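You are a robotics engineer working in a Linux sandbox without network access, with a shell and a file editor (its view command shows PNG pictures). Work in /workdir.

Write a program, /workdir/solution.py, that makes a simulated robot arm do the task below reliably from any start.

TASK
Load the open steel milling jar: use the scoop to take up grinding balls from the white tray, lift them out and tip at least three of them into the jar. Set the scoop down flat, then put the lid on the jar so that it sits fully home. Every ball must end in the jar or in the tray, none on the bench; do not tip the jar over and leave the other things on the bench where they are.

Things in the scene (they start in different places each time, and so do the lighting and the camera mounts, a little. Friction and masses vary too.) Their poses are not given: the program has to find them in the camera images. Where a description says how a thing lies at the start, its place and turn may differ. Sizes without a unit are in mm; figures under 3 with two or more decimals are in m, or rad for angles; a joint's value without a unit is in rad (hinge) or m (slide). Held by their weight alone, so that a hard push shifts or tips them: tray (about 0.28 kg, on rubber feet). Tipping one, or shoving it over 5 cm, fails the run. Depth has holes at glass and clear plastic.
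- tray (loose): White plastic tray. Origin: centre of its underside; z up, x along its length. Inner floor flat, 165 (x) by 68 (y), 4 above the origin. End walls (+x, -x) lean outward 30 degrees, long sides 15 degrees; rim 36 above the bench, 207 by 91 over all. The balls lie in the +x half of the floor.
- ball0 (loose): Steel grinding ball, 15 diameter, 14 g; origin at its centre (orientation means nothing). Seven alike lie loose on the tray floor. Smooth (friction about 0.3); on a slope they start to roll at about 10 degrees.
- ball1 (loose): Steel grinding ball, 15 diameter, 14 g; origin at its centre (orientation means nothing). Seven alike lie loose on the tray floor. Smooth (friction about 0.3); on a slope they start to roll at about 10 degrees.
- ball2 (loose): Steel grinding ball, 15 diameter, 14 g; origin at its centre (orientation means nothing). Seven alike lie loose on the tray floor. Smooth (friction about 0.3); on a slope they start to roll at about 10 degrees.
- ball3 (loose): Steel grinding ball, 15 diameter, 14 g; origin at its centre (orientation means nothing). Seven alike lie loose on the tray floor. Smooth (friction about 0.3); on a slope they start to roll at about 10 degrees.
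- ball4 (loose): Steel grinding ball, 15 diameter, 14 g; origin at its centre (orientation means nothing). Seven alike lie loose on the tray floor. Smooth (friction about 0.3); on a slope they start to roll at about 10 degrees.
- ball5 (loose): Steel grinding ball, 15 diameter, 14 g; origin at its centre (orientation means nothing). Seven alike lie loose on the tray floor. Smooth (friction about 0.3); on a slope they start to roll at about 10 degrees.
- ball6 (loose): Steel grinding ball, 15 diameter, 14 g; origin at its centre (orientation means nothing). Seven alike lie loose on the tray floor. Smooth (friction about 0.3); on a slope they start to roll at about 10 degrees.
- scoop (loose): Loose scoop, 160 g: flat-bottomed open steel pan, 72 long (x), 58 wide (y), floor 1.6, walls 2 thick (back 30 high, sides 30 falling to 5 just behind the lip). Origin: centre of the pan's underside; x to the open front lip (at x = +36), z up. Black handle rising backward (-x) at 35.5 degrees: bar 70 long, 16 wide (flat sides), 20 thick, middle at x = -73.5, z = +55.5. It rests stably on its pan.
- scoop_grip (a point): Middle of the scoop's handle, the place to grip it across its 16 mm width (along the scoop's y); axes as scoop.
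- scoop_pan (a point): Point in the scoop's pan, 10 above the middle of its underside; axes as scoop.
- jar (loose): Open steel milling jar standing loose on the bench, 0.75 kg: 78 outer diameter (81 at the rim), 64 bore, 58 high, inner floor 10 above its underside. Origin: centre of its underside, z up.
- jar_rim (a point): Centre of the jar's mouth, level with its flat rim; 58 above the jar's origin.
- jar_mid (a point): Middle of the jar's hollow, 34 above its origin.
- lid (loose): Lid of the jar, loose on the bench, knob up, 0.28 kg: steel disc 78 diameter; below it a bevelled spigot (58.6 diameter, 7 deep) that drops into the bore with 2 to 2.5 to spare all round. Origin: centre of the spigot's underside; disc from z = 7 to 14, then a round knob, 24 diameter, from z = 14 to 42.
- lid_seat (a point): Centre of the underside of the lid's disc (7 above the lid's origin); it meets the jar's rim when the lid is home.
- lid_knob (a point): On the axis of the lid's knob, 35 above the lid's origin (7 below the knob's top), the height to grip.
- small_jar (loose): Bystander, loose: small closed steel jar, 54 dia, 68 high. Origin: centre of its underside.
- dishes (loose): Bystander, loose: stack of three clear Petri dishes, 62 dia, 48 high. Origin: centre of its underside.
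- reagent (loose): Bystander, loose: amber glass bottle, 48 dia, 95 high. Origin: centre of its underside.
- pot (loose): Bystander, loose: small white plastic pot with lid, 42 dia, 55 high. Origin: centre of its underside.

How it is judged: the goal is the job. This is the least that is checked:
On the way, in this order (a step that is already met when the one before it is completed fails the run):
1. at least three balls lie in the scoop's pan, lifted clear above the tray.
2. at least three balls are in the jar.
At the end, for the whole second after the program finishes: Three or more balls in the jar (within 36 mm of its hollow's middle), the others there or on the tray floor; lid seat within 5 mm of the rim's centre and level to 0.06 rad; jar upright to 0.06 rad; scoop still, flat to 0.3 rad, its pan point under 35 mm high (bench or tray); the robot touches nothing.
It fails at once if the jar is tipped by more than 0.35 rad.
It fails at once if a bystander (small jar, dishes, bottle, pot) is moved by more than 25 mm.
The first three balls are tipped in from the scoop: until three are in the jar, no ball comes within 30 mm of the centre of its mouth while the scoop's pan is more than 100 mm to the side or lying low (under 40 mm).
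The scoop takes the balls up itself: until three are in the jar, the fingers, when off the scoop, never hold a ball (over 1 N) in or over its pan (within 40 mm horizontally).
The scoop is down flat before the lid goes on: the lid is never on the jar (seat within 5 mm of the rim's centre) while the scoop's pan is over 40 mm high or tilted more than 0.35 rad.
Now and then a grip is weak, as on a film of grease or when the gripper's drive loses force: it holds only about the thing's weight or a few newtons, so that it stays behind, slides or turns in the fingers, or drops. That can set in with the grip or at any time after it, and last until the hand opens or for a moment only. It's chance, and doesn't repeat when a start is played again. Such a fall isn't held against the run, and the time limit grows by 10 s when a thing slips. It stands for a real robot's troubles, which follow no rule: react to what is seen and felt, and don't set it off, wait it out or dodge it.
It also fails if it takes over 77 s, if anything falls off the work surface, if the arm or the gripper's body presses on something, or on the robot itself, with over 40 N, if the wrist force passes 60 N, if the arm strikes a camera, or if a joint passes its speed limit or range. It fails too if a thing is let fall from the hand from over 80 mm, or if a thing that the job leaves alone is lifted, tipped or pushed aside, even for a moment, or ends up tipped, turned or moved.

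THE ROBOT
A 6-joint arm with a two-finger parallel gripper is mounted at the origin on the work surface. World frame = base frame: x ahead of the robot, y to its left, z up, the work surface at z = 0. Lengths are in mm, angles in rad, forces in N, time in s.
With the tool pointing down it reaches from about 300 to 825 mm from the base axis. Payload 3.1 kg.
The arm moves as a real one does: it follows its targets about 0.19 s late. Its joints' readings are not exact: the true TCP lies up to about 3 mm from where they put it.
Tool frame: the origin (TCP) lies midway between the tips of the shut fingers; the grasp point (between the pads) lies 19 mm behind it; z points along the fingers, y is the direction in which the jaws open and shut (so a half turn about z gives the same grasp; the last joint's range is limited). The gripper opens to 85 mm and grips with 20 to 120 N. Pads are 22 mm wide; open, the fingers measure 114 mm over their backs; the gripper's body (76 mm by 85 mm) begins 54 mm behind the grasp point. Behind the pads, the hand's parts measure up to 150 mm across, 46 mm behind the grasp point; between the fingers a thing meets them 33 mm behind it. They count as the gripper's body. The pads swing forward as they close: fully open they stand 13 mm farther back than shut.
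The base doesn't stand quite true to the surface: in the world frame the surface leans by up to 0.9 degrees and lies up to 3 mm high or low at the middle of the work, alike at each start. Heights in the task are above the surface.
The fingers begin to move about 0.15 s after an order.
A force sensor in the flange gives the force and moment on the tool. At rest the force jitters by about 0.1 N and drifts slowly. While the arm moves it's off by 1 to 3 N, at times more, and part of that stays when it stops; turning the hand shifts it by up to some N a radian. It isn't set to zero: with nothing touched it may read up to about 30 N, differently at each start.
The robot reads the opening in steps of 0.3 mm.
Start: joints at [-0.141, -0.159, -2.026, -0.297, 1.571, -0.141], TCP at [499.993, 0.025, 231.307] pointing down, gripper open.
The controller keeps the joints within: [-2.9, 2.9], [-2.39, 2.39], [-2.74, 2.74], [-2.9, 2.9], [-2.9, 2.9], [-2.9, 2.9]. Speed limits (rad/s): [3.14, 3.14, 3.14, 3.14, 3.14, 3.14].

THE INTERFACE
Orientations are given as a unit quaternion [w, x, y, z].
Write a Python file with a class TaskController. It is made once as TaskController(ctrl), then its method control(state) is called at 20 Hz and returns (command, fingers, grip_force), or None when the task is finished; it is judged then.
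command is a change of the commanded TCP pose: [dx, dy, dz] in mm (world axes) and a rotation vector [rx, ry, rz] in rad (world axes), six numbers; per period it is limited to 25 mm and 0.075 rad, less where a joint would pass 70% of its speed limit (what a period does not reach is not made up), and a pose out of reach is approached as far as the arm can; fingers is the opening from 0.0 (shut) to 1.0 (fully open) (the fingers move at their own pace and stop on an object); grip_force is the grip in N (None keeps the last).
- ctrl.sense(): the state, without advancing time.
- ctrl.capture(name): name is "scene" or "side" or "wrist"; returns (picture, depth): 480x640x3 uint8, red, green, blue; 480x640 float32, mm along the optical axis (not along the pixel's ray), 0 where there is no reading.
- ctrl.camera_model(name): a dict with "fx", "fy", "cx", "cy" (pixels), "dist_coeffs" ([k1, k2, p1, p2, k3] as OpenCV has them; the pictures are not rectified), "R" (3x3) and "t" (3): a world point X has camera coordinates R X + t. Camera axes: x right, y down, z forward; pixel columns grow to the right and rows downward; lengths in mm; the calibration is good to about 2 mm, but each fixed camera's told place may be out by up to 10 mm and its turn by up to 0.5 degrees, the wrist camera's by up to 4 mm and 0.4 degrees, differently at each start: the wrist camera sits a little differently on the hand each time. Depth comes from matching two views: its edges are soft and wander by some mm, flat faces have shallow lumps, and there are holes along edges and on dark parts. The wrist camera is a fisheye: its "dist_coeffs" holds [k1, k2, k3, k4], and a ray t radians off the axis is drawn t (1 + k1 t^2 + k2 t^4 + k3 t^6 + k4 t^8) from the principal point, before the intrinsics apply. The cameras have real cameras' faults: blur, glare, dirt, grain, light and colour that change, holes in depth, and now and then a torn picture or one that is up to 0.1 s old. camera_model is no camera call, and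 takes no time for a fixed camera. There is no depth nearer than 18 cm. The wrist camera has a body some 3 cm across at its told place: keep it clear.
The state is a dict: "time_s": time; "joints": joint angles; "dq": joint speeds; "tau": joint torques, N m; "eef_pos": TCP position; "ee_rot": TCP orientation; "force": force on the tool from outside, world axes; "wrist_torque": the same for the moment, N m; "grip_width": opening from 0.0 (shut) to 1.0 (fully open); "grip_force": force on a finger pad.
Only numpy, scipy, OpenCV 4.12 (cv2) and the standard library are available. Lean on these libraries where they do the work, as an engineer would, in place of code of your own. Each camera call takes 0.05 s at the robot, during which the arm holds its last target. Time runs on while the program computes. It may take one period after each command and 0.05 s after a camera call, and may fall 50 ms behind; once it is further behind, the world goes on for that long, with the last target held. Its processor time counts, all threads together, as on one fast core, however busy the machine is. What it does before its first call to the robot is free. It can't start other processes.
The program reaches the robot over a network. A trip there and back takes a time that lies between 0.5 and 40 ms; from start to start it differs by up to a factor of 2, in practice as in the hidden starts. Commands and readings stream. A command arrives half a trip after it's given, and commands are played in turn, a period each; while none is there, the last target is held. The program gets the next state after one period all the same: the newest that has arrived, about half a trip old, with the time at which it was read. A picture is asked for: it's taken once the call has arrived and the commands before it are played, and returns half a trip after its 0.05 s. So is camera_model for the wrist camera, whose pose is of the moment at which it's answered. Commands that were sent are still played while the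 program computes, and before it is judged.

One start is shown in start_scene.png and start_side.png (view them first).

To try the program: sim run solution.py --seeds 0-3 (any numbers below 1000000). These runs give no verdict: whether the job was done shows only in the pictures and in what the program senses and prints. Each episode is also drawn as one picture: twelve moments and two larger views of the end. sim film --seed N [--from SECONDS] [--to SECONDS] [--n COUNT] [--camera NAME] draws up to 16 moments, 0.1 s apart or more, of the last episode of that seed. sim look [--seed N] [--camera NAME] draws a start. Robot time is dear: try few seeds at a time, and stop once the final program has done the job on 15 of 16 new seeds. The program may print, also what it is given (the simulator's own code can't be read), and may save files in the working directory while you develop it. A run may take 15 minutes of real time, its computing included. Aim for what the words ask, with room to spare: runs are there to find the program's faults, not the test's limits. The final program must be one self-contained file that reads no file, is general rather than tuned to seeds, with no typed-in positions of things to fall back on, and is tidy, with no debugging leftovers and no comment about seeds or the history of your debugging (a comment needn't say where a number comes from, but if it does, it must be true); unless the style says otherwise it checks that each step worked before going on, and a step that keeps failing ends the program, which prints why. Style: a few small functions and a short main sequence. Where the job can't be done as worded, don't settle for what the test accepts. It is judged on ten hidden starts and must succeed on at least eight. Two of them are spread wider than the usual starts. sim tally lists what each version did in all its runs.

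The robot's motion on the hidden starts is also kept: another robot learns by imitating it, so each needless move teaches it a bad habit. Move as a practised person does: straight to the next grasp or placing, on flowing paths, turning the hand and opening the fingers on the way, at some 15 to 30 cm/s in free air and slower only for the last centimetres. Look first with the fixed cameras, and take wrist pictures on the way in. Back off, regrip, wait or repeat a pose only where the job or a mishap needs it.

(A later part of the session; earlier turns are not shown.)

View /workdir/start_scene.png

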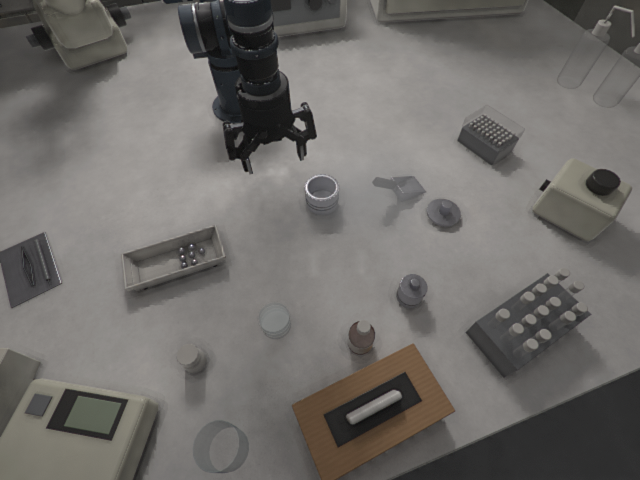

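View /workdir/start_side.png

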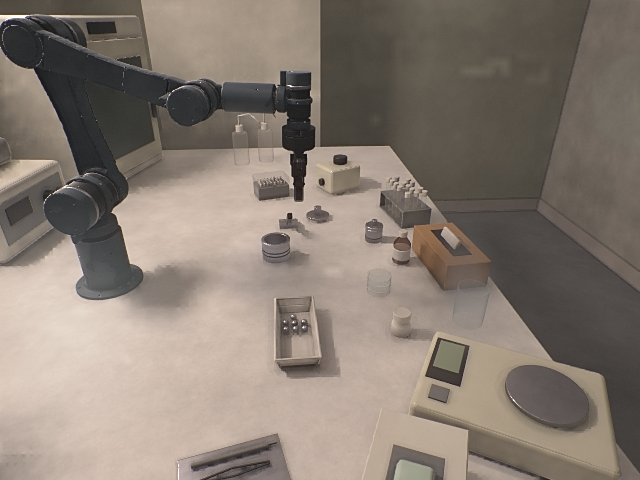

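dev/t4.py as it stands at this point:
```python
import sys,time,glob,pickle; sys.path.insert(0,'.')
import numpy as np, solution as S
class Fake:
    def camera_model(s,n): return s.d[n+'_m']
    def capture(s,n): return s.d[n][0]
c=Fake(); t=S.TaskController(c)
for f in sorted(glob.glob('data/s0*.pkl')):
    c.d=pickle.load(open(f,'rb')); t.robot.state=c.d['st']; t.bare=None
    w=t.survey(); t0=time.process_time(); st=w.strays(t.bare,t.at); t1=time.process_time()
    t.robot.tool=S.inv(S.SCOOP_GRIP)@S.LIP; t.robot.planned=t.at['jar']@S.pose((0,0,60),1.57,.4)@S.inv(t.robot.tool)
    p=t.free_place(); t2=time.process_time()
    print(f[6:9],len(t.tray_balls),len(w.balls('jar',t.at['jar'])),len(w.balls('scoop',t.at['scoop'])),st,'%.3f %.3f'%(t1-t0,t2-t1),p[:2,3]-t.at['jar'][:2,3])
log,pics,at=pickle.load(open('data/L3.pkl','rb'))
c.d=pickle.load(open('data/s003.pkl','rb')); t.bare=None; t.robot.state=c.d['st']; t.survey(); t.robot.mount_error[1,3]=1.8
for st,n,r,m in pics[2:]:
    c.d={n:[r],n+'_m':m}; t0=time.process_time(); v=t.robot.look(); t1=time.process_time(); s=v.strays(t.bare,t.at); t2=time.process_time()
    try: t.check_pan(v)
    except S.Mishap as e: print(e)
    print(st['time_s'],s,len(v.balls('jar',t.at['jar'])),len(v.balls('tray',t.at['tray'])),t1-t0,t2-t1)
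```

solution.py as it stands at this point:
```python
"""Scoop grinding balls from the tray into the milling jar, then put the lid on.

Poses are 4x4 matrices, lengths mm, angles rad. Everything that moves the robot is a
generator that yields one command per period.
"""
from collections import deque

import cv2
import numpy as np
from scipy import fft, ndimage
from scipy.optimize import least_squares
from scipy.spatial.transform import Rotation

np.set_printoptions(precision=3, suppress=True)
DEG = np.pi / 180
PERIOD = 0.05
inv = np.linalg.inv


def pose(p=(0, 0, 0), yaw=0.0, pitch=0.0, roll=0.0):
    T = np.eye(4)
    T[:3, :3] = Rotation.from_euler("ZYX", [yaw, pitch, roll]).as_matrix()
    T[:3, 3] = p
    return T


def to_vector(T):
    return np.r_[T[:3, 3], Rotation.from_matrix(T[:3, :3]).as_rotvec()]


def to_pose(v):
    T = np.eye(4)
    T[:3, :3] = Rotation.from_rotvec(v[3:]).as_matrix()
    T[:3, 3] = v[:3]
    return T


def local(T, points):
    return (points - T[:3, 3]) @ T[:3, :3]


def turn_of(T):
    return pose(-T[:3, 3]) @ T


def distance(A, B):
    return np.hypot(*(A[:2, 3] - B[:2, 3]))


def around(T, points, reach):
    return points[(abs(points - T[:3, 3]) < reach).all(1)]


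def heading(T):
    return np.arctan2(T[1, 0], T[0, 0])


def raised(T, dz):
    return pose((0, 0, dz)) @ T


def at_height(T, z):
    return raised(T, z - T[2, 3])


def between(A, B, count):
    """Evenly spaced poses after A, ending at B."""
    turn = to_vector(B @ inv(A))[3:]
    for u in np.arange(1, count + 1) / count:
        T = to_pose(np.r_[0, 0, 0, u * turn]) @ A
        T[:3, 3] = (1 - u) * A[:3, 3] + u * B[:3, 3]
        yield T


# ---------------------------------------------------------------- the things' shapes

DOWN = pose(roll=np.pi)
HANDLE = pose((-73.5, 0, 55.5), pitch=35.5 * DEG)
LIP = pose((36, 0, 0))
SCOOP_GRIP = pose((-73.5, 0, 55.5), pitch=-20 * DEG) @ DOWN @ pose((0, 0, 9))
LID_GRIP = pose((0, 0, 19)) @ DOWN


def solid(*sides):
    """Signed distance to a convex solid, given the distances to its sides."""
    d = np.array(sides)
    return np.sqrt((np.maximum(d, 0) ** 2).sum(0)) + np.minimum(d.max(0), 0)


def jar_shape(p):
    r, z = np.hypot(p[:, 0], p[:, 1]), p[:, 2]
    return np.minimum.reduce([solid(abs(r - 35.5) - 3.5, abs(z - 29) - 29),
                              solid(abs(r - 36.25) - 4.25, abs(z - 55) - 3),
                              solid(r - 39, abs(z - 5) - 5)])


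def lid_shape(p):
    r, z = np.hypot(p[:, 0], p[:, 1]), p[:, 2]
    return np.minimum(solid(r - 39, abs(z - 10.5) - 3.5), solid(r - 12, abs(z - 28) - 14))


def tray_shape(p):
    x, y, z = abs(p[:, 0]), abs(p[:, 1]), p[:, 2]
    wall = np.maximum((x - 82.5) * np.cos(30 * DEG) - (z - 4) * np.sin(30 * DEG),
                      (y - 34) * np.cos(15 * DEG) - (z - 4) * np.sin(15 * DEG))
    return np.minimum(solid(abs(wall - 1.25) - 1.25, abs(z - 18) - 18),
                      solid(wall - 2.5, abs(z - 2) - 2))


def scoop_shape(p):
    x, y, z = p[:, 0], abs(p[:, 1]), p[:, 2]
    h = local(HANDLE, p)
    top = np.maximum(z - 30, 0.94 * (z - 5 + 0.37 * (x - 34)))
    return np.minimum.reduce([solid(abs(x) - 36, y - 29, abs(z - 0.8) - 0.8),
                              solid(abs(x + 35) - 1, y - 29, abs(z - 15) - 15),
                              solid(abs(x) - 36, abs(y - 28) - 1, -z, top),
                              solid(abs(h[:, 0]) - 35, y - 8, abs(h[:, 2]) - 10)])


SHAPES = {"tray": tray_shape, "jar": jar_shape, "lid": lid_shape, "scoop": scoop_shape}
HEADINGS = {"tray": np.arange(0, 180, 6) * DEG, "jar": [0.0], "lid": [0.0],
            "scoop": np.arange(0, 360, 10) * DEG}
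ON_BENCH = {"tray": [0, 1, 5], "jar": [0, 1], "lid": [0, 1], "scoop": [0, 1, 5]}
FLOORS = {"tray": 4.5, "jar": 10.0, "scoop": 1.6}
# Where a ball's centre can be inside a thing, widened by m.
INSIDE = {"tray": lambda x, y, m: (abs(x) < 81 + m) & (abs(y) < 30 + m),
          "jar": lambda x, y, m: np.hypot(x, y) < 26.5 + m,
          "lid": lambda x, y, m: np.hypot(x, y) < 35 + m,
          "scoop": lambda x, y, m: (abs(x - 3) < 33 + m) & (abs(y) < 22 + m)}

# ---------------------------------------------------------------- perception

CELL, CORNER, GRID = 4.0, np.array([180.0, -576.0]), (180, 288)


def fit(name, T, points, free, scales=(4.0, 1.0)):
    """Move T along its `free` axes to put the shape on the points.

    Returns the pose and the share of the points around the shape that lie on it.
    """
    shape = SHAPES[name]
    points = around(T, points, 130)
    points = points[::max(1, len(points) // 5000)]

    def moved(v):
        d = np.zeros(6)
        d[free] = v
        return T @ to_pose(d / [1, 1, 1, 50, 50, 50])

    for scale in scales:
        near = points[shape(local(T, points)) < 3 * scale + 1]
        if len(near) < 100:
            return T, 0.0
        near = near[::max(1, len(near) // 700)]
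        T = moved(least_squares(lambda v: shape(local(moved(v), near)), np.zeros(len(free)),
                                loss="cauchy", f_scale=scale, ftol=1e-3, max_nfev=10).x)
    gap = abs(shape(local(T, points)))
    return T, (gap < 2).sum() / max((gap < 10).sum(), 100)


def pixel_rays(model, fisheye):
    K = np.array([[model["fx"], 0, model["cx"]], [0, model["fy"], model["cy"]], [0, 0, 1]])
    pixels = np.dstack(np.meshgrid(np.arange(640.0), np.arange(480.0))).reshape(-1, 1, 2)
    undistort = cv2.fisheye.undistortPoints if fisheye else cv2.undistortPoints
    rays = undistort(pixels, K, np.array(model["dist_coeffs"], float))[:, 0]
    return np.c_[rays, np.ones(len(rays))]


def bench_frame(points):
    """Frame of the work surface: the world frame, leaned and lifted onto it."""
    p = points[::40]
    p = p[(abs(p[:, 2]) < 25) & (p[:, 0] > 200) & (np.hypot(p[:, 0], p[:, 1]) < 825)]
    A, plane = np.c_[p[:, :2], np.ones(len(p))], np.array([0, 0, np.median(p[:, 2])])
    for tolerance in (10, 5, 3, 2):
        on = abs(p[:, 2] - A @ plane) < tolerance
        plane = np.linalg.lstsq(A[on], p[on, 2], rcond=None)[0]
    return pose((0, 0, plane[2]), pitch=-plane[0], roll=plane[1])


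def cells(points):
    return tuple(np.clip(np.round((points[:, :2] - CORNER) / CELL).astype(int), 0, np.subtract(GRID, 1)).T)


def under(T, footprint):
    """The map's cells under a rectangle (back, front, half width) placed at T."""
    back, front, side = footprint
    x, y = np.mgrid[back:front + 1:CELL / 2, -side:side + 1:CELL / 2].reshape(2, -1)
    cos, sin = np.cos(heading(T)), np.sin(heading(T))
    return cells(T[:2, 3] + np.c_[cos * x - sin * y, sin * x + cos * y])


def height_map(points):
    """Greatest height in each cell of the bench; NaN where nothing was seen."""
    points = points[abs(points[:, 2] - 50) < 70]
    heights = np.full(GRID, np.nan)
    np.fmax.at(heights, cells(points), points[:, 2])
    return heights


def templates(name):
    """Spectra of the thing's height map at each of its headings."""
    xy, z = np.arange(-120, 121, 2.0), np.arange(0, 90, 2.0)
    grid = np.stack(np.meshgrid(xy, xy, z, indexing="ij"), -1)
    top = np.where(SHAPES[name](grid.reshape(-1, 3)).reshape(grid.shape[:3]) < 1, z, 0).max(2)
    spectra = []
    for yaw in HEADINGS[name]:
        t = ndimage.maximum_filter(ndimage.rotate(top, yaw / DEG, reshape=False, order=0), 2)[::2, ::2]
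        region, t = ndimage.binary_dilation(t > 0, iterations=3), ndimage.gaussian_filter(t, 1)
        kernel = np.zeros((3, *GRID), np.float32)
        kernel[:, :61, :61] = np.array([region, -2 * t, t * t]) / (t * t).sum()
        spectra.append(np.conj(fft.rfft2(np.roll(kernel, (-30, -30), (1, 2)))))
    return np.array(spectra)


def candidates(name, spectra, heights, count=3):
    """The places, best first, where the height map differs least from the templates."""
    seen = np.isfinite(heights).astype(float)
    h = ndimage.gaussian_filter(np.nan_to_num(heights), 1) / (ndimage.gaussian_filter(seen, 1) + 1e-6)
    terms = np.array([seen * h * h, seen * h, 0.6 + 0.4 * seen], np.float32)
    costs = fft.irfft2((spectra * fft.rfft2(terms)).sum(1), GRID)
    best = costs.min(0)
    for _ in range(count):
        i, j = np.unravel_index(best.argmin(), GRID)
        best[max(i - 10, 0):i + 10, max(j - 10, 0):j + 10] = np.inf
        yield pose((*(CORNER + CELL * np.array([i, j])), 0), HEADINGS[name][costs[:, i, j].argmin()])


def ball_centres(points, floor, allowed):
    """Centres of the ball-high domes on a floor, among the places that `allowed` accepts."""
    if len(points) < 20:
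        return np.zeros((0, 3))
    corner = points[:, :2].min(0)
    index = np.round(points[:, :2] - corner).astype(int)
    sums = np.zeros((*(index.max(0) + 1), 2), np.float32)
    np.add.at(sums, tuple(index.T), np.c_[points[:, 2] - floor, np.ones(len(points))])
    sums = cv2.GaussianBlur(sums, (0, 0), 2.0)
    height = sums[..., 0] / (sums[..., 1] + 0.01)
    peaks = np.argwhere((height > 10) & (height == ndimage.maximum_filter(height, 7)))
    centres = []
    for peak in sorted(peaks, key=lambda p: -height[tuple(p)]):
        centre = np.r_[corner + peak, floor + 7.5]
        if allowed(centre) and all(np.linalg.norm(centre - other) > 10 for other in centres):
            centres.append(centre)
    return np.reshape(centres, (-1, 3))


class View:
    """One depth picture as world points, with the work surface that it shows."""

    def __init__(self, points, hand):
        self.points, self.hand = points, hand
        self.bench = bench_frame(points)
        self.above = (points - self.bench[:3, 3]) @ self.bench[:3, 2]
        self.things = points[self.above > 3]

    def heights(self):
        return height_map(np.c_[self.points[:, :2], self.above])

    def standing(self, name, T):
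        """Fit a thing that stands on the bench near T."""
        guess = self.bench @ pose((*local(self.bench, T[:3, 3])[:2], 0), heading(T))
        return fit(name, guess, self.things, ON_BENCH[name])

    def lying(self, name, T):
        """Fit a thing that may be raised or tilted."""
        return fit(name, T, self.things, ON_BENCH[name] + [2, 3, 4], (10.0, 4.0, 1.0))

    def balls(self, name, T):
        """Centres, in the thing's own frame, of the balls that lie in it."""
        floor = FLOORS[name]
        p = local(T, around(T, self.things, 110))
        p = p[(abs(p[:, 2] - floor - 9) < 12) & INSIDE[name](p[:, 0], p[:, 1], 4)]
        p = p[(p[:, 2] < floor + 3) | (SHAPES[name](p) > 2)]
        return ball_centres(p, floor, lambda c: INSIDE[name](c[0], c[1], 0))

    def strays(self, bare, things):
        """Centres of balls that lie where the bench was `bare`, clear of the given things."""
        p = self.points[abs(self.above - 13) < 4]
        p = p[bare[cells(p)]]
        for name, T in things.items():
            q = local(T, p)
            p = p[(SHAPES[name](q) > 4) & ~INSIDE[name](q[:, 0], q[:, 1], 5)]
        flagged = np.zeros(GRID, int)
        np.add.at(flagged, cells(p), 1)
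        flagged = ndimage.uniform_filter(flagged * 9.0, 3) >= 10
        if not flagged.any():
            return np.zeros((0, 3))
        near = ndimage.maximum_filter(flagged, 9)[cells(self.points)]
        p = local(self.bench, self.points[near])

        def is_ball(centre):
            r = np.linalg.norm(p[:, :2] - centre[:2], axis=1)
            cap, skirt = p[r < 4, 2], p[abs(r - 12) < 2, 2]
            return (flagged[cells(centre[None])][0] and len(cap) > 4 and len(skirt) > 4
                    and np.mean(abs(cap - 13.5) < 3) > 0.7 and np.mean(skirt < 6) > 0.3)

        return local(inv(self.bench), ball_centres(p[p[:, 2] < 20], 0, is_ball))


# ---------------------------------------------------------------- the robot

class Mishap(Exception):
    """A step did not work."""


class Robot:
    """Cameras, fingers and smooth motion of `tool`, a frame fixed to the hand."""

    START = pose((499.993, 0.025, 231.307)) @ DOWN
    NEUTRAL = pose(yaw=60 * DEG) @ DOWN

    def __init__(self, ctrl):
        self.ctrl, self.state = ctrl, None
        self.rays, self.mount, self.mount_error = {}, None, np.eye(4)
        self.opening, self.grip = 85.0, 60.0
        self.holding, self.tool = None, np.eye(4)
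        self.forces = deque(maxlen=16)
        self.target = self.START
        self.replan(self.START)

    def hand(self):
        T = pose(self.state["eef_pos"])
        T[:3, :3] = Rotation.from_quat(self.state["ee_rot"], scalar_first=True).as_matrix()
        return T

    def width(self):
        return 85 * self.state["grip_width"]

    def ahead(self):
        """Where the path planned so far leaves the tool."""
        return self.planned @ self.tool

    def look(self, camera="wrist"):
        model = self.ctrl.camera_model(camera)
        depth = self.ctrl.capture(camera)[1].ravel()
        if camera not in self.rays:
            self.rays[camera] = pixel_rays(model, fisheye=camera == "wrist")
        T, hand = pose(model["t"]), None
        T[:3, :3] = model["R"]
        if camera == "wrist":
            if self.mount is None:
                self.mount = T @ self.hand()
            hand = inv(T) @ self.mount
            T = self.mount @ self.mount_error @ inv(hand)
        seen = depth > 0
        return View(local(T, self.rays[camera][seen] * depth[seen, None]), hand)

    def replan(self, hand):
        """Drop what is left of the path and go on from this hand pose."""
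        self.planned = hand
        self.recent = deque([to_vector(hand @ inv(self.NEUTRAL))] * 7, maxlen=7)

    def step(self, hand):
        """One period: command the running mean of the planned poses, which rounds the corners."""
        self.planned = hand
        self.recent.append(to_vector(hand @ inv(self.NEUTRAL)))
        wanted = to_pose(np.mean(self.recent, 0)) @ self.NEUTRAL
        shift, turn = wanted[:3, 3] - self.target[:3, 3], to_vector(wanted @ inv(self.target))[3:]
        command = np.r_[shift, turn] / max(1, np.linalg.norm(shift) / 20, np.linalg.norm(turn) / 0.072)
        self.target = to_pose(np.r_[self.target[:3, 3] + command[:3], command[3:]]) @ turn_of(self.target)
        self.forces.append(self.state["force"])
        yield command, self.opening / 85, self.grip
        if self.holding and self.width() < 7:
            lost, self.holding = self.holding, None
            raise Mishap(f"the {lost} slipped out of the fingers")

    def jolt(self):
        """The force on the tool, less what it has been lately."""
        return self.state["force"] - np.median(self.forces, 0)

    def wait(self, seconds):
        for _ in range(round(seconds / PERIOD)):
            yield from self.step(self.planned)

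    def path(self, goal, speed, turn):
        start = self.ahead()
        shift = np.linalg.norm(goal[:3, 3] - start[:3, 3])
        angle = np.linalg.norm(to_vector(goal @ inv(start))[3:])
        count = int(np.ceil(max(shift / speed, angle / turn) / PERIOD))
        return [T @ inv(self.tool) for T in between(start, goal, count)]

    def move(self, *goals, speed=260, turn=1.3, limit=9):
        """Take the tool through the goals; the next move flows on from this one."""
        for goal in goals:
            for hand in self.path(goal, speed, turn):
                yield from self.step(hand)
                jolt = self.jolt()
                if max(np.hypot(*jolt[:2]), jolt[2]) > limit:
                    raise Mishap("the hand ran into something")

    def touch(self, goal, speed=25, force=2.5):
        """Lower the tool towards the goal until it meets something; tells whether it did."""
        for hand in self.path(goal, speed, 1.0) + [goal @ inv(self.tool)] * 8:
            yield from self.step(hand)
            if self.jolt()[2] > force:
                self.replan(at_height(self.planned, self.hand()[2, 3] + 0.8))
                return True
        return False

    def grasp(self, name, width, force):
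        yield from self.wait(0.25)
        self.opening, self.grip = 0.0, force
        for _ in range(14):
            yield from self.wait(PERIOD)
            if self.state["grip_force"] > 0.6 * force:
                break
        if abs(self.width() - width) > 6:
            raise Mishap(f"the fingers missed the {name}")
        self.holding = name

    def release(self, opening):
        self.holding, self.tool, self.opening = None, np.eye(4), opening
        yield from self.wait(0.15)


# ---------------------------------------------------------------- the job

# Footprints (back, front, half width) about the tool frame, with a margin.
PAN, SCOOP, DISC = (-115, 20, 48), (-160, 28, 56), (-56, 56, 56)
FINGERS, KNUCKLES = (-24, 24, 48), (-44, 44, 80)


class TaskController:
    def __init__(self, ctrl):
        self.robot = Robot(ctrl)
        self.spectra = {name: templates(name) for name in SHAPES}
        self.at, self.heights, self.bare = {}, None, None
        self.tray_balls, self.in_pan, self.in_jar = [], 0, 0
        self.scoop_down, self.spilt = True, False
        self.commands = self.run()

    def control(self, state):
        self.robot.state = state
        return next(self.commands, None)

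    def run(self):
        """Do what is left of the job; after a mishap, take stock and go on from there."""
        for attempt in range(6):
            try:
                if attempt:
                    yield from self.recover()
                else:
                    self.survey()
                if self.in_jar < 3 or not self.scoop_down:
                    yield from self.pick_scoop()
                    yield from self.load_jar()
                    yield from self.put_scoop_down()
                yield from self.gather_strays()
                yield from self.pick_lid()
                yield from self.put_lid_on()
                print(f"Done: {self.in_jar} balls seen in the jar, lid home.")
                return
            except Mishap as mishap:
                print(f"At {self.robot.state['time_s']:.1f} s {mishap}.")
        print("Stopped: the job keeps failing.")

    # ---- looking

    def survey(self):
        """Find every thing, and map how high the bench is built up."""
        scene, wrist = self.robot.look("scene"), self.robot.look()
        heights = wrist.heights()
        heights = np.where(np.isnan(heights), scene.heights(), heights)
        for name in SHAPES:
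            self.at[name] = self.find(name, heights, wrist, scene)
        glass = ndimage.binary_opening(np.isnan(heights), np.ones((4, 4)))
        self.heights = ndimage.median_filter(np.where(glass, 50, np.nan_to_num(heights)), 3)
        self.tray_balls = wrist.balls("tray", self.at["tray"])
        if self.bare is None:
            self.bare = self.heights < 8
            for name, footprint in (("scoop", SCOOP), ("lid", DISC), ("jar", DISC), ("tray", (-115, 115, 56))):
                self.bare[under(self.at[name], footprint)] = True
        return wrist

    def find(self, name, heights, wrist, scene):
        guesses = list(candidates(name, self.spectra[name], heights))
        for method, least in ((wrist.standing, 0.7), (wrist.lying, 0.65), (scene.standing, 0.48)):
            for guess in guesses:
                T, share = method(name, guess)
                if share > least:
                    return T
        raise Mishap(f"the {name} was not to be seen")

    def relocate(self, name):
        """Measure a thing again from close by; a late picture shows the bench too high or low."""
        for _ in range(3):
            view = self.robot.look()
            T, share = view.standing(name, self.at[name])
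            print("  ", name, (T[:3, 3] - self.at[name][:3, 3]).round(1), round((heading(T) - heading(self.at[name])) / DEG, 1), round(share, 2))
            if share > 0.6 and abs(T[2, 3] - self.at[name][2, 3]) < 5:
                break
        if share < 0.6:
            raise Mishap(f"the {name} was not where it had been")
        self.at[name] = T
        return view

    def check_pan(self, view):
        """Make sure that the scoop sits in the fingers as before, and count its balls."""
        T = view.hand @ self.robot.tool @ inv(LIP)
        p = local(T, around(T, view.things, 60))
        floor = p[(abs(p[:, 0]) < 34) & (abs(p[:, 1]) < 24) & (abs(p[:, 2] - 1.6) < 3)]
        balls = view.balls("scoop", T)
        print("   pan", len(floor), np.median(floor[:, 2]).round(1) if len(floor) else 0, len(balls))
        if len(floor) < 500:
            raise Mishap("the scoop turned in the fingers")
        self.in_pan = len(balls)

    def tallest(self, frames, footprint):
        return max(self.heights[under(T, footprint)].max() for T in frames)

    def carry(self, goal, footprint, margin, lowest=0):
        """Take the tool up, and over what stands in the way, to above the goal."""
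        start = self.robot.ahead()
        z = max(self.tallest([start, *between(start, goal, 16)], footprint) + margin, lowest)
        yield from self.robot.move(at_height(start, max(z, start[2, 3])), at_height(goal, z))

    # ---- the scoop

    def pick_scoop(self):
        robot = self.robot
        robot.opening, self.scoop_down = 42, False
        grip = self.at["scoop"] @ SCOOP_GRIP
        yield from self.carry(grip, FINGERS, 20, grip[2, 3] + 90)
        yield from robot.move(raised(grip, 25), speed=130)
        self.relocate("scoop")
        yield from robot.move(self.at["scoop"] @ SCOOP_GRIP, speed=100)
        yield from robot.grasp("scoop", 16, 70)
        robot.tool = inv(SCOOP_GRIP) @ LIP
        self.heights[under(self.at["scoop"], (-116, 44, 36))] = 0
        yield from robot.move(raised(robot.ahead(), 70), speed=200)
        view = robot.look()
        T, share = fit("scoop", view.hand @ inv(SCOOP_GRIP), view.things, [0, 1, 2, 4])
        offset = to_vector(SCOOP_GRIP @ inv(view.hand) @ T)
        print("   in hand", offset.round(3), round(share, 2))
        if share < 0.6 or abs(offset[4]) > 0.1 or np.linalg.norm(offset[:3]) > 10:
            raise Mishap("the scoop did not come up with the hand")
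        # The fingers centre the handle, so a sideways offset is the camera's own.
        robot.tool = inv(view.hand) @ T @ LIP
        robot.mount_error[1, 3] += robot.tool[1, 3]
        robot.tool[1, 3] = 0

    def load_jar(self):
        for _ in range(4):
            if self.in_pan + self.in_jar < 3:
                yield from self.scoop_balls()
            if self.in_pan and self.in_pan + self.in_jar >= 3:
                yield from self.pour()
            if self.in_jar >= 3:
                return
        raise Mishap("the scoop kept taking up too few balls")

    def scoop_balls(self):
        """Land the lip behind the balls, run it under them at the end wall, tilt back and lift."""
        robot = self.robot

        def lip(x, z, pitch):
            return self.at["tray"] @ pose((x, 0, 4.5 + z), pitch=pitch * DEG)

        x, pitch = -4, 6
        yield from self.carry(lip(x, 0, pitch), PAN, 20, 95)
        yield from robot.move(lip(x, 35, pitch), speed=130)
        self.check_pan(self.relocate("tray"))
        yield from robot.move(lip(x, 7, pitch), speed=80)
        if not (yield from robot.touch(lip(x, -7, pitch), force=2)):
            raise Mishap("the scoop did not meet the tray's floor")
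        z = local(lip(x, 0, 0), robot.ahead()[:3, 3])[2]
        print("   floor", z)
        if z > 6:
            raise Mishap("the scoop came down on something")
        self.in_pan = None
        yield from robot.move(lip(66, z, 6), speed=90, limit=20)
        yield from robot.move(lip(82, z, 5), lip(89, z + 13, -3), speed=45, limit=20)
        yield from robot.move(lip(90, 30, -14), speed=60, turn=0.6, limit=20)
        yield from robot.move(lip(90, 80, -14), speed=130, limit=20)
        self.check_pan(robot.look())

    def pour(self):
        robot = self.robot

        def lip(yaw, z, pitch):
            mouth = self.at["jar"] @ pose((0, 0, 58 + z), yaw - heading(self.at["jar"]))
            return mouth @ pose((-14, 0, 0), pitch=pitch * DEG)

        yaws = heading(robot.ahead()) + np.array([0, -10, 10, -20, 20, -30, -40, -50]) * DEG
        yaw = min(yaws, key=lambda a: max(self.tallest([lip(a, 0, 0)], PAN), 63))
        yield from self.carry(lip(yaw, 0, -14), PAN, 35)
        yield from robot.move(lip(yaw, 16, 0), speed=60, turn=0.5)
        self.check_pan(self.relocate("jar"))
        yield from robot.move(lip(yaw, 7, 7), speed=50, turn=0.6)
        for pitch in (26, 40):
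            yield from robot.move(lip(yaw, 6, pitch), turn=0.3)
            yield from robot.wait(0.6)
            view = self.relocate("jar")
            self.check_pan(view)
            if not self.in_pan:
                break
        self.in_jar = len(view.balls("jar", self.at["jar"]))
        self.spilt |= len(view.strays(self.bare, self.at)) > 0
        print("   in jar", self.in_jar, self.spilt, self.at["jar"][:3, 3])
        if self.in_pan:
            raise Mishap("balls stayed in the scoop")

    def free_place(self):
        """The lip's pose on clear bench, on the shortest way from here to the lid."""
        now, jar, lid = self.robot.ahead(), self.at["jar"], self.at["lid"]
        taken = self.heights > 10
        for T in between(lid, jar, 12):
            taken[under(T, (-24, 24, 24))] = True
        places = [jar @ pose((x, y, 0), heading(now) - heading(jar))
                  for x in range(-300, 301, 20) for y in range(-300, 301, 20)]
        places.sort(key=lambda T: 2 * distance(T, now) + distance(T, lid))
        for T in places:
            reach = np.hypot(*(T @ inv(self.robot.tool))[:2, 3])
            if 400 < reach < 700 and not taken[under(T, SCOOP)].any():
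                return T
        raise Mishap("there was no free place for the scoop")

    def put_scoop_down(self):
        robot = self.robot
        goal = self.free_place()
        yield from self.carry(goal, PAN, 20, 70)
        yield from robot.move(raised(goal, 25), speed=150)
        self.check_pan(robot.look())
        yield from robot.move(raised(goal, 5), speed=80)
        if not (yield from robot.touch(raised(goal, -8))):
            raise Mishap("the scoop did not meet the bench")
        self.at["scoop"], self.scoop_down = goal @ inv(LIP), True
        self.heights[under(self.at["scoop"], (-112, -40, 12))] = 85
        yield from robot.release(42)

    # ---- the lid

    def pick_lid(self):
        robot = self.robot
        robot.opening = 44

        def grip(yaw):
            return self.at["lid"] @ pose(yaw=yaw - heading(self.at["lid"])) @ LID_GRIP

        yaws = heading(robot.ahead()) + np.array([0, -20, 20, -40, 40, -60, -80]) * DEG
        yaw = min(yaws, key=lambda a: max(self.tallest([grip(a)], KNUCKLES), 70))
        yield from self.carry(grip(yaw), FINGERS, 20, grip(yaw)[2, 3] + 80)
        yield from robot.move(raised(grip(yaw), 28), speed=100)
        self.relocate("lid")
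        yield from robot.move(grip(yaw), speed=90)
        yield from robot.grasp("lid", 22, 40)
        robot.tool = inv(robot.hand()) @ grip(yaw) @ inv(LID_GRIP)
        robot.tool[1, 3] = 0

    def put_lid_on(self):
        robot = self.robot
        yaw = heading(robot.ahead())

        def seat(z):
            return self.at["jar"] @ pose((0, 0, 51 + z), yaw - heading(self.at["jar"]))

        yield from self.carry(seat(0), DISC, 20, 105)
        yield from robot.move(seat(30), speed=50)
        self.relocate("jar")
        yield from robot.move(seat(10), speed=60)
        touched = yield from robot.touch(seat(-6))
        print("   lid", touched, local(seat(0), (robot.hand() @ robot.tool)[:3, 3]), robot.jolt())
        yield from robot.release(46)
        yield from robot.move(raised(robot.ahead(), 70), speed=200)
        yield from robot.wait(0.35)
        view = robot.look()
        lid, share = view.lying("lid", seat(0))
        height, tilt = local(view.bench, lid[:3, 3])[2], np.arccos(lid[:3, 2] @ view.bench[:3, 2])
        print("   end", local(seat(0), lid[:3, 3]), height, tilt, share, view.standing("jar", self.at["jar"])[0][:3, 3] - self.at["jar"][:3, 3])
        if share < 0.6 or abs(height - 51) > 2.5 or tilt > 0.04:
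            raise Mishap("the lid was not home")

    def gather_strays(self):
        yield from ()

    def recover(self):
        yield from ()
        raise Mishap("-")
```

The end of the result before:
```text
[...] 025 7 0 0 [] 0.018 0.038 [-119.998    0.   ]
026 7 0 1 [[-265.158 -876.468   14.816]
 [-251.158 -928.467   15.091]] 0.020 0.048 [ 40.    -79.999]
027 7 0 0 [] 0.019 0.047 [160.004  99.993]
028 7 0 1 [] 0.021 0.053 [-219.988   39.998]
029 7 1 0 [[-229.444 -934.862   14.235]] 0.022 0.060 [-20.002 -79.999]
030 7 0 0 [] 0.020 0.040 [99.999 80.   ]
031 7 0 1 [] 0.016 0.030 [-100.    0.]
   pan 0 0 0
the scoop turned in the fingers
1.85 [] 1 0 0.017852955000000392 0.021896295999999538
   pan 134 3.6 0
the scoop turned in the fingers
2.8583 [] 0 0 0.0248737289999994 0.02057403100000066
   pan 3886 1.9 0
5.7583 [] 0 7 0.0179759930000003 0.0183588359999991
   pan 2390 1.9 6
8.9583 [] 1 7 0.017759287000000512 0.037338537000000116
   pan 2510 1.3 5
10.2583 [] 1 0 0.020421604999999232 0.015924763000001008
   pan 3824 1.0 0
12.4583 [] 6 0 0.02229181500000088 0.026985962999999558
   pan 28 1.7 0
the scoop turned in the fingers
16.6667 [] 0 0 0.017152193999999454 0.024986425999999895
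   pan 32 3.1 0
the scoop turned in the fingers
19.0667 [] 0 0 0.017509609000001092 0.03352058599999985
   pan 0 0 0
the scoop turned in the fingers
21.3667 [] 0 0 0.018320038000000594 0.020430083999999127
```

```bash
cd /workdir; python3 - <<'E'
s=open('solution.py').read()
def rep(a,b):
    global s
    assert s.count(a)==1,(s.count(a),a); s=s.replace(a,b)
def sect(a,b,new):
    global s
    i=s.index(a); j=s.index(b,i) if b else len(s); s=s[:i]+new+s[j:]
rep('''        if allowed(centre) and all(np.linalg.norm(centre - other) > 10 for other in centres):
''','''        p = points - centre
        cap = np.linalg.norm(p[np.hypot(p[:, 0], p[:, 1]) < 5], axis=1)
        if (len(cap) > 7 and np.mean(abs(cap - 7.5) < 2.5) > 0.7 and allowed(centre)
                and all(np.linalg.norm(centre - other) > 10 for other in centres)):
''')
sect('    def strays(','# ---------------------------------------------------------------- the robot','''    def strays(self, bare, things):
        """Centres of balls that lie where the bench was `bare`, clear of the given things."""
        p = self.points[abs(self.above - 13) < 4]
        p = p[bare[cells(p)]]
        for name, T in things.items():
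            q = local(T, p)
            p = p[(SHAPES[name](q) > 4) & ~INSIDE[name](q[:, 0], q[:, 1], 5)]
        flagged = np.zeros(GRID, int)
        np.add.at(flagged, cells(p), 1)
        flagged = ndimage.uniform_filter(flagged * 9.0, 3) >= 10
        if not flagged.any():
            return np.zeros((0, 3))
        near = ndimage.maximum_filter(flagged, 9)[cells(self.points)] & (self.above < 20)
        p = np.c_[self.points[near, :2], self.above[near]]

        def stands_alone(centre):
            skirt = p[abs(np.linalg.norm(p[:, :2] - centre[:2], axis=1) - 12) < 2, 2]
            return flagged[cells(centre[None])][0] and (skirt < 6).sum() > 0.25 * len(skirt)

        return ball_centres(p, 0, stands_alone)


''')
rep('''    def standing(self, name, T):
        """Fit a thing that stands on the bench near T."""
        guess = self.bench @ pose((*local(self.bench, T[:3, 3])[:2], 0), heading(T))
        return fit(name, guess, self.things, ON_BENCH[name])
''','''    def on_bench(self, T):
        return self.bench @ pose((*local(self.bench, T[:3, 3])[:2], 0), heading(T))

    def erase(self, name, T):
        """Take a thing out of the picture, so that what lies in or on it stands out."""
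        near = np.flatnonzero((self.above > 3) & (abs(self.points - T[:3, 3]) < 115).all(1))
        self.above[near[SHAPES[name](local(T, self.points[near])) < 3]] = 0
        self.things = self.points[self.above > 3]

    def standing(self, name, T):
        """Fit a thing that stands on the bench near T."""
        return fit(name, self.on_bench(T), self.things, ON_BENCH[name])
''')
rep("p = local(T, around(T, self.things, 110))","p = local(T, around(T, self.points, 95))")
rep("scales=(4.0, 1.0)","scales=(5.0, 1.0)")
sect('        self.at, self.heights, self.bare = {}','        self.commands = ','''        self.at, self.heights, self.bare = {}, None, None
        self.in_tray, self.on_bench, self.in_pan, self.in_jar = [], [], 0, 0
        self.scoop_down, self.may_have_spilt = True, False
''')
sect('    def run(self):','    def check_pan(','''    def run(self):
        """Do what is left of the job; after a mishap, take stock and go on from there."""
        for attempt in range(7):
            try:
                if attempt:
                    yield from self.recover()
                else:
                    self.survey()
                if self.in_jar < 3 or not self.scoop_down:
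                    yield from self.pick_scoop()
                    yield from self.load_jar()
                    yield from self.put_scoop_down()
                yield from self.gather_strays()
                yield from self.pick_lid()
                yield from self.put_lid_on()
                print(f"Done: {self.in_jar} balls seen in the jar, lid home.")
                return
            except Mishap as mishap:
                print(f"At {self.robot.state['time_s']:.1f} s {mishap}.")
        print("Stopped: the job keeps failing.")

    # ---- looking

    def survey(self):
        """Find every thing, map how high the bench is built up, and count the balls."""
        scene, wrist = self.robot.look("scene"), self.robot.look()
        heights = merged_heights(wrist, scene)
        glass = ndimage.binary_opening(np.isnan(heights), np.ones((4, 4)))
        self.heights = ndimage.median_filter(np.where(glass, 50, np.nan_to_num(heights)), 3)
        for name in ("tray", "jar"):
            self.find(name, heights, wrist, scene)
            wrist.erase(name, self.at[name])
        heights = merged_heights(wrist, scene)
        for name in ("lid", "scoop"):
            self.find(name, heights, wrist, scene)
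        if self.bare is None:
            self.bare = np.pad(self.heights[1:-1, 1:-1] < 8, 1)
            for name, footprint in (("scoop", SCOOP), ("lid", DISC), ("jar", DISC), ("tray", TRAY)):
                self.bare[under(self.at[name], footprint)] = True
            if wrist.balls("tray", self.at["tray"])[:, 0].sum() < 0:
                self.at["tray"] = self.at["tray"] @ pose(yaw=np.pi)
        self.in_tray = wrist.balls("tray", self.at["tray"])
        return wrist

    def find(self, name, heights, wrist, scene):
        known = [self.at[name]] if name in self.at else []
        guesses = list(candidates(name, self.spectra[name], heights))
        if known and name in ("tray", "jar"):
            guesses = [T if np.cos(heading(T) - heading(known[0])) > 0 else T @ pose(yaw=np.pi)
                       for T in guesses[:1]]
        for method, least in ((wrist.standing, 0.75), (wrist.lying, 0.65), (scene.standing, 0.48)):
            T, share = max((method(name, T) for T in guesses + known), key=lambda found: found[1])
            if share > least:
                print("   found", name, method.__name__, to_vector(T).round(2), round(share, 2))
                self.at[name] = T
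                return
        if not known or name in ("lid", "scoop"):
            raise Mishap(f"the {name} was not to be seen")

    def count_balls(self, view):
        """Note where the balls are; tells whether all seven are accounted for."""
        self.in_tray = view.balls("tray", self.at["tray"])
        self.in_jar = max(self.in_jar, len(view.balls("jar", self.at["jar"])))
        self.on_bench = view.strays(self.bare, self.at)
        self.in_pan = len(view.balls("scoop", self.at["scoop"]))
        print("   count", len(self.in_tray), self.in_jar, self.in_pan, self.on_bench.round().tolist())
        return len(self.in_tray) + self.in_jar + len(self.on_bench) + self.in_pan >= 7

    def relocate(self, name):
        """Measure a thing again from close by; a late picture shows it too high or low."""
        old = self.at[name]
        for _ in range(3):
            view = self.robot.look()
            T, share = (view.standing if is_standing(old) else view.lying)(name, old)
            print("  ", name, (T[:3, 3] - old[:3, 3]).round(1), round((heading(T) - heading(old)) / DEG, 1), round(share, 2))
            if share > 0.6 and abs(T[2, 3] - old[2, 3]) < 5:
                break
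        if share < 0.6:
            self.lost = True
            raise Mishap(f"the {name} was not where it had been")
        self.at[name] = T
        return view

'''.replace("(view.standing if is_standing(old) else view.lying)","(view.lying if name in self.askew else view.standing)")
.replace('''                self.at[name] = T
                return
''','''                self.at[name] = T
                self.askew[name] = method == wrist.lying
                return
''').replace("name in self.askew","self.askew[name]"))
rep("self.at, self.heights, self.bare = {}, None, None","self.at, self.askew, self.heights, self.bare = {}, {}, None, None")
rep("self.scoop_down, self.may_have_spilt = True, False","self.scoop_down, self.may_have_spilt, self.lost = True, False, True")
rep('''        self.in_tray = wrist.balls("tray", self.at["tray"])
        return wrist''','''        self.in_tray, self.lost = wrist.balls("tray", self.at["tray"]), False
        return wrist''')
rep("FINGERS, KNUCKLES = (-24, 24, 48), (-44, 44, 80)","TRAY, FINGERS, KNUCKLES = (-116, 116, 56), (-24, 24, 48), (-44, 44, 80)")
rep('''# ---------------------------------------------------------------- the robot''','''def merged_heights(wrist, scene):
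    heights = wrist.heights()
    return np.where(np.isnan(heights), scene.heights(), heights)


# ---------------------------------------------------------------- the robot''')
rep('''        T, share = fit("scoop", view.hand @ inv(SCOOP_GRIP), view.things, [0, 1, 2, 4])
''','''        T = view.hand @ inv(SCOOP_GRIP)
        points = around(T, view.things, 60)
        for ball in local(inv(T), view.balls("scoop", T)):
            points = points[np.linalg.norm(points - ball, axis=1) > 12]
        T, share = fit("scoop", T, points, [0, 1, 2, 4], (3.0, 1.0))
''')
rep('''        robot.tool[1, 3] = 0

    def load_jar''','''        robot.tool[1, 3] = 0
        self.in_pan = len(view.balls("scoop", T))

    def load_jar''')
rep("        x, pitch = -4, 6\n","        x, pitch = landing(self.in_tray)\n")
rep('''        self.in_pan = None
''','''        self.may_have_spilt = True
''')
rep('''        self.spilt |= len(view.strays(self.bare, self.at)) > 0
        print("   in jar", self.in_jar, self.spilt, self.at["jar"][:3, 3])
        if self.in_pan:
            raise Mishap("balls stayed in the scoop")
''','''        print("   in jar", self.in_jar, self.at["jar"][:3, 3])
        if self.in_pan:
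            raise Mishap("balls stayed in the scoop")
        self.unaccounted |= len(view.strays(self.bare, self.at)) > 0
        self.may_have_spilt = False
''')
s=s.replace("may_have_spilt","loaded")
rep("self.scoop_down, self.loaded, self.lost = True, False, True","self.scoop_down, self.loaded, self.unaccounted, self.lost = True, False, False, True")
rep("def free_place(self):","def free_place(self, footprint):")
rep("taken[under(T, SCOOP)]","taken[under(T, footprint)]")
rep("goal = self.free_place()","goal = self.free_place(SCOOP)")
rep('''        self.at["scoop"], self.scoop_down = goal @ inv(LIP), True
        self.heights[under(self.at["scoop"], (-112, -40, 12))] = 85
        yield from robot.release(42)
''','''        yield from self.let_go_of_scoop(goal)
        self.scoop_down = True

    def let_go_of_scoop(self, lip):
        self.at["scoop"], self.askew["scoop"] = lip @ inv(LIP), False
        self.heights[under(self.at["scoop"], (-40, 36, 30))] = 30
        self.heights[under(self.at["scoop"], (-112, -40, 12))] = 85
        yield from self.robot.release(42)
''')
rep('''        if share < 0.6 or abs(height - 51) > 2.5 or tilt > 0.04:
''','''        self.at["lid"], self.askew["lid"], self.lost = lid, True, share < 0.6
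        if self.lost or abs(height - 51) > 2.5 or tilt > 0.04:
''')
rep('''        yield from robot.move(seat(10), speed=60)
        touched = yield from robot.touch(seat(-6))
''','''        touched = (yield from robot.touch(seat(10), speed=50, force=4, linger=0)) or (yield from robot.touch(seat(-6)))
''')
rep("def touch(self, goal, speed=25, force=2.5):","def touch(self, goal, speed=25, force=2.5, linger=8):")
rep("[goal @ inv(self.tool)] * 8","[goal @ inv(self.tool)] * linger")
sect('    def gather_strays(',None,'''    # ---- mishaps

    def recover(self):
        """Stop, put down what the hand holds, and look again at what may have changed."""
        robot = self.robot
        robot.replan(robot.hand())
        self.unaccounted |= self.loaded
        if robot.holding == "scoop":
            yield from self.lay_turned_scoop_down()
        elif robot.holding == "lid":
            yield from self.carry(self.at["lid"], DISC, 30)
            yield from robot.move(raised(self.at["lid"], 35), speed=100)
            yield from robot.touch(raised(self.at["lid"], -8), speed=40)
        yield from robot.release(44)
        next_up = "lid" if self.in_jar >= 3 and self.scoop_down else "scoop"
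        grip = self.at[next_up] @ GRIPS[next_up] if next_up in self.at else None
        if self.lost or self.unaccounted or distance(robot.hand(), grip) > 40:
            yield from self.look_down_from(Robot.START)
            view = self.survey()
            self.loaded, self.scoop_down = False, not self.askew["scoop"]
            if self.unaccounted:
                yield from self.take_stock(view)
                if len(self.in_tray) + self.in_pan + self.in_jar < 4:
                    yield from self.gather_strays()

    def lay_turned_scoop_down(self):
        """Rest the hanging lip on the bench and swing the handle down behind it."""
        robot = self.robot
        goal = self.free_place((-160, 70, 56))
        yield from self.carry(goal @ pose((60, 0, 0)), PAN, 75)
        robot.grip = 20
        arc = [goal @ pose((x, 0, z)) for x, z in ((60, 72), (25, 55), (5, 30), (0, 8))]
        yield from robot.move(*arc, speed=90, limit=25)
        yield from robot.touch(goal, force=8)
        yield from self.let_go_of_scoop(goal)

    def look_down_from(self, hand):
        robot = self.robot
        yield from robot.move(at_height(robot.ahead(), max(robot.ahead()[2, 3], 140)), hand, limit=20)
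        yield from robot.wait(0.5)

    def take_stock(self, view=None):
        """Count the balls, from above the jar unless the given picture shows them all."""
        if view is None or not self.count_balls(view):
            seen = self.on_bench if view else []
            yield from self.look_down_from(pose((self.at["jar"][0, 3] - 90, self.at["jar"][1, 3] + 20, 240)) @ DOWN)
            self.count_balls(self.robot.look())
            self.on_bench = [*self.on_bench, *(ball for ball in seen if all(
                np.linalg.norm(ball - other) > 11 for other in self.on_bench))]

    def gather_strays(self):
        """Put balls that fell on the bench back in the tray."""
        for _ in range(4):
            if not self.unaccounted:
                return
            for ball in self.on_bench:
                yield from self.return_ball(ball)
            self.on_bench = []
            yield from self.take_stock()
            self.unaccounted = len(self.on_bench) > 0
        raise Mishap("balls were still on the bench")

    def return_ball(self, ball):
        robot, tray = self.robot, self.at["tray"]
        robot.opening = 28
        spot = tray @ pose((*local(tray, ball)[:2], 0))
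        now = heading(robot.ahead())

        def crowding(T):
            tall = max(self.tallest([T], KNUCKLES), 60)
            return self.heights[under(T, (-14, 14, 28))].mean() + tall / 4 + 0.3 * abs(heading(T) - now)

        grip = min((spot @ pose(yaw=yaw - heading(spot)) @ pose((x, 0, 0)) @ DOWN
                    for yaw in np.arange(-75, 91, 15) * DEG for x in (0, -6, 6)), key=crowding)
        yield from self.carry(grip, FINGERS, 20, 100)
        yield from robot.move(raised(grip, 40), speed=110)
        shifts = robot.look().strays(self.bare, self.at)[:, :2] - ball[:2]
        shift = min(shifts, key=np.linalg.norm, default=None)
        print("   ball", ball, shift)
        if shift is None or np.linalg.norm(shift) > 30:
            return
        grip = pose((*shift, 0)) @ grip
        yield from robot.move(raised(grip, 8), speed=90)
        yield from robot.touch(raised(grip, -8), speed=30)
        yield from robot.move(raised(robot.ahead(), 2))
        yield from robot.grasp("ball", 14, 20)
        goal = tray @ pose((45, 0, 24), heading(grip) - heading(tray)) @ DOWN
        yield from self.carry(goal, FINGERS, 20, 60)
        yield from robot.move(goal, speed=120)
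        yield from robot.wait(0.2)
        yield from robot.release(24)
''')
rep("LID_GRIP = pose((0, 0, 19)) @ DOWN\n","LID_GRIP = pose((0, 0, 19)) @ DOWN\nGRIPS = {\"scoop\": SCOOP_GRIP, \"lid\": LID_GRIP}\n")
rep('''class TaskController:''','''def landing(balls):
    """Place along the tray and pitch (degrees) at which the lip comes down behind most balls."""
    def merit(choice):
        x, pitch = choice
        back = x - balls[:, 0]
        beneath = (back > -12) & (back < 80) & ((back - 6) * np.tan(pitch * DEG) < 16)
        return (back < 0).sum() - 10 * beneath.sum()

    return max([(-4, 6), (-16, 20), (-30, 30), (-45, 38), (8, 20), (22, 20), (36, 20), (50, 20)], key=merit)


class TaskController:''')
open('solution.py','w').write(s)
E
sed -i 's/t.free_place()/t.free_place(S.SCOOP)/; s/t.tray_balls/t.in_tray/; s/t.bare=None/t.bare=None; t.at={}/' dev/t4.py; OMP_NUM_THREADS=1 OPENBLAS_NUM_THREADS=1 python3 dev/t4.py | grep -v "found.*standing"
```

```text
000 7 0 0 [] 0.002 0.042 [-140.   20.]
001 7 0 0 [] 0.011 0.036 [-100.  -20.]
002 7 0 0 [] 0.012 0.042 [-20.003 -79.995]
003 7 0 0 [] 0.002 0.047 [-120.   20.]
004 7 0 0 [] 0.003 0.038 [100. -20.]
005 7 0 0 [] 0.002 0.044 [-199.997   59.998]
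006 7 0 0 [] 0.003 0.042 [100.     79.999]
007 7 0 0 [] 0.003 0.053 [99.999 59.998]
008 7 0 0 [] 0.003 0.040 [100.   0.]
009 7 0 0 [] 0.014 0.050 [-119.997    0.   ]
010 7 0 0 [] 0.010 0.038 [-119.999   20.   ]
011 7 0 0 [] 0.003 0.050 [180.003 119.989]
012 7 0 0 [] 0.004 0.059 [-40.001 -79.999]
013 7 0 0 [] 0.009 0.044 [-60.005 -79.995]
014 7 0 0 [] 0.003 0.061 [-119.997   59.999]
015 7 0 0 [] 0.002 0.037 [-120.      59.999]
016 7 0 0 [] 0.009 0.048 [-119.999   59.997]
017 7 0 0 [] 0.010 0.041 [100.002  59.996]
018 7 0 0 [] 0.010 0.040 [-120.     -19.999]
019 7 0 0 [] 0.003 0.041 [-119.994   39.999]
020 7 0 0 [] 0.002 0.041 [-40.    -79.999]
021 7 0 0 [] 0.002 0.036 [100.004  99.993]
022 7 0 0 [] 0.003 0.041 [-119.998    0.   ]
023 7 0 0 [] 0.002 0.038 [-100.     -39.998]
024 7 0 0 [] 0.009 0.046 [100.     39.999]
025 7 0 0 [] 0.003 0.038 [-119.998    0.   ]
026 7 0 0 [] 0.002 0.050 [ 40.    -79.999]
027 7 0 0 [] 0.003 0.048 [160.004  99.993]
028 7 0 0 [] 0.002 0.056 [-219.988   39.998]
029 7 1 0 [] 0.002 0.043 [-20.002 -79.999]
030 7 0 0 [] 0.004 0.052 [99.999 80.   ]
031 7 0 0 [] 0.004 0.054 [-100.    0.]
   pan 0 0 0
the scoop turned in the fingers
1.85 [] 0 0 0.015889056999998985 0.01926304000000023
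   pan 134 3.6 0
the scoop turned in the fingers
2.8583 [] 0 0 0.020597066000000552 0.014566573999999832
   pan 3886 1.9 0
5.7583 [] 0 6 0.01595146599999886 0.016714240000000657
   pan 2390 1.9 6
8.9583 [[722.806  52.006   7.5  ]
 [739.806  47.006   7.5  ]] 0 0 0.01877766799999847 0.023720861000001037
   pan 2510 1.3 5
10.2583 [] 0 0 0.017199040000001276 0.015282848000000016
   pan 3824 1.0 0
12.4583 [] 6 0 0.01868276999999985 0.014201073000000619
   pan 28 1.7 0
the scoop turned in the fingers
16.6667 [[ 818.013 -340.951    7.5  ]
 [ 736.013   96.049    7.5  ]] 0 0 0.015937171999999222 0.02516341299999958
   pan 32 3.1 0
the scoop turned in the fingers
19.0667 [] 0 0 0.014157798000001165 0.023633728000000076
   pan 0 0 0
the scoop turned in the fingers
21.3667 [[ 870.122 -367.175    7.5  ]] 0 0 0.018235643999998885 0.016627702000000966
```

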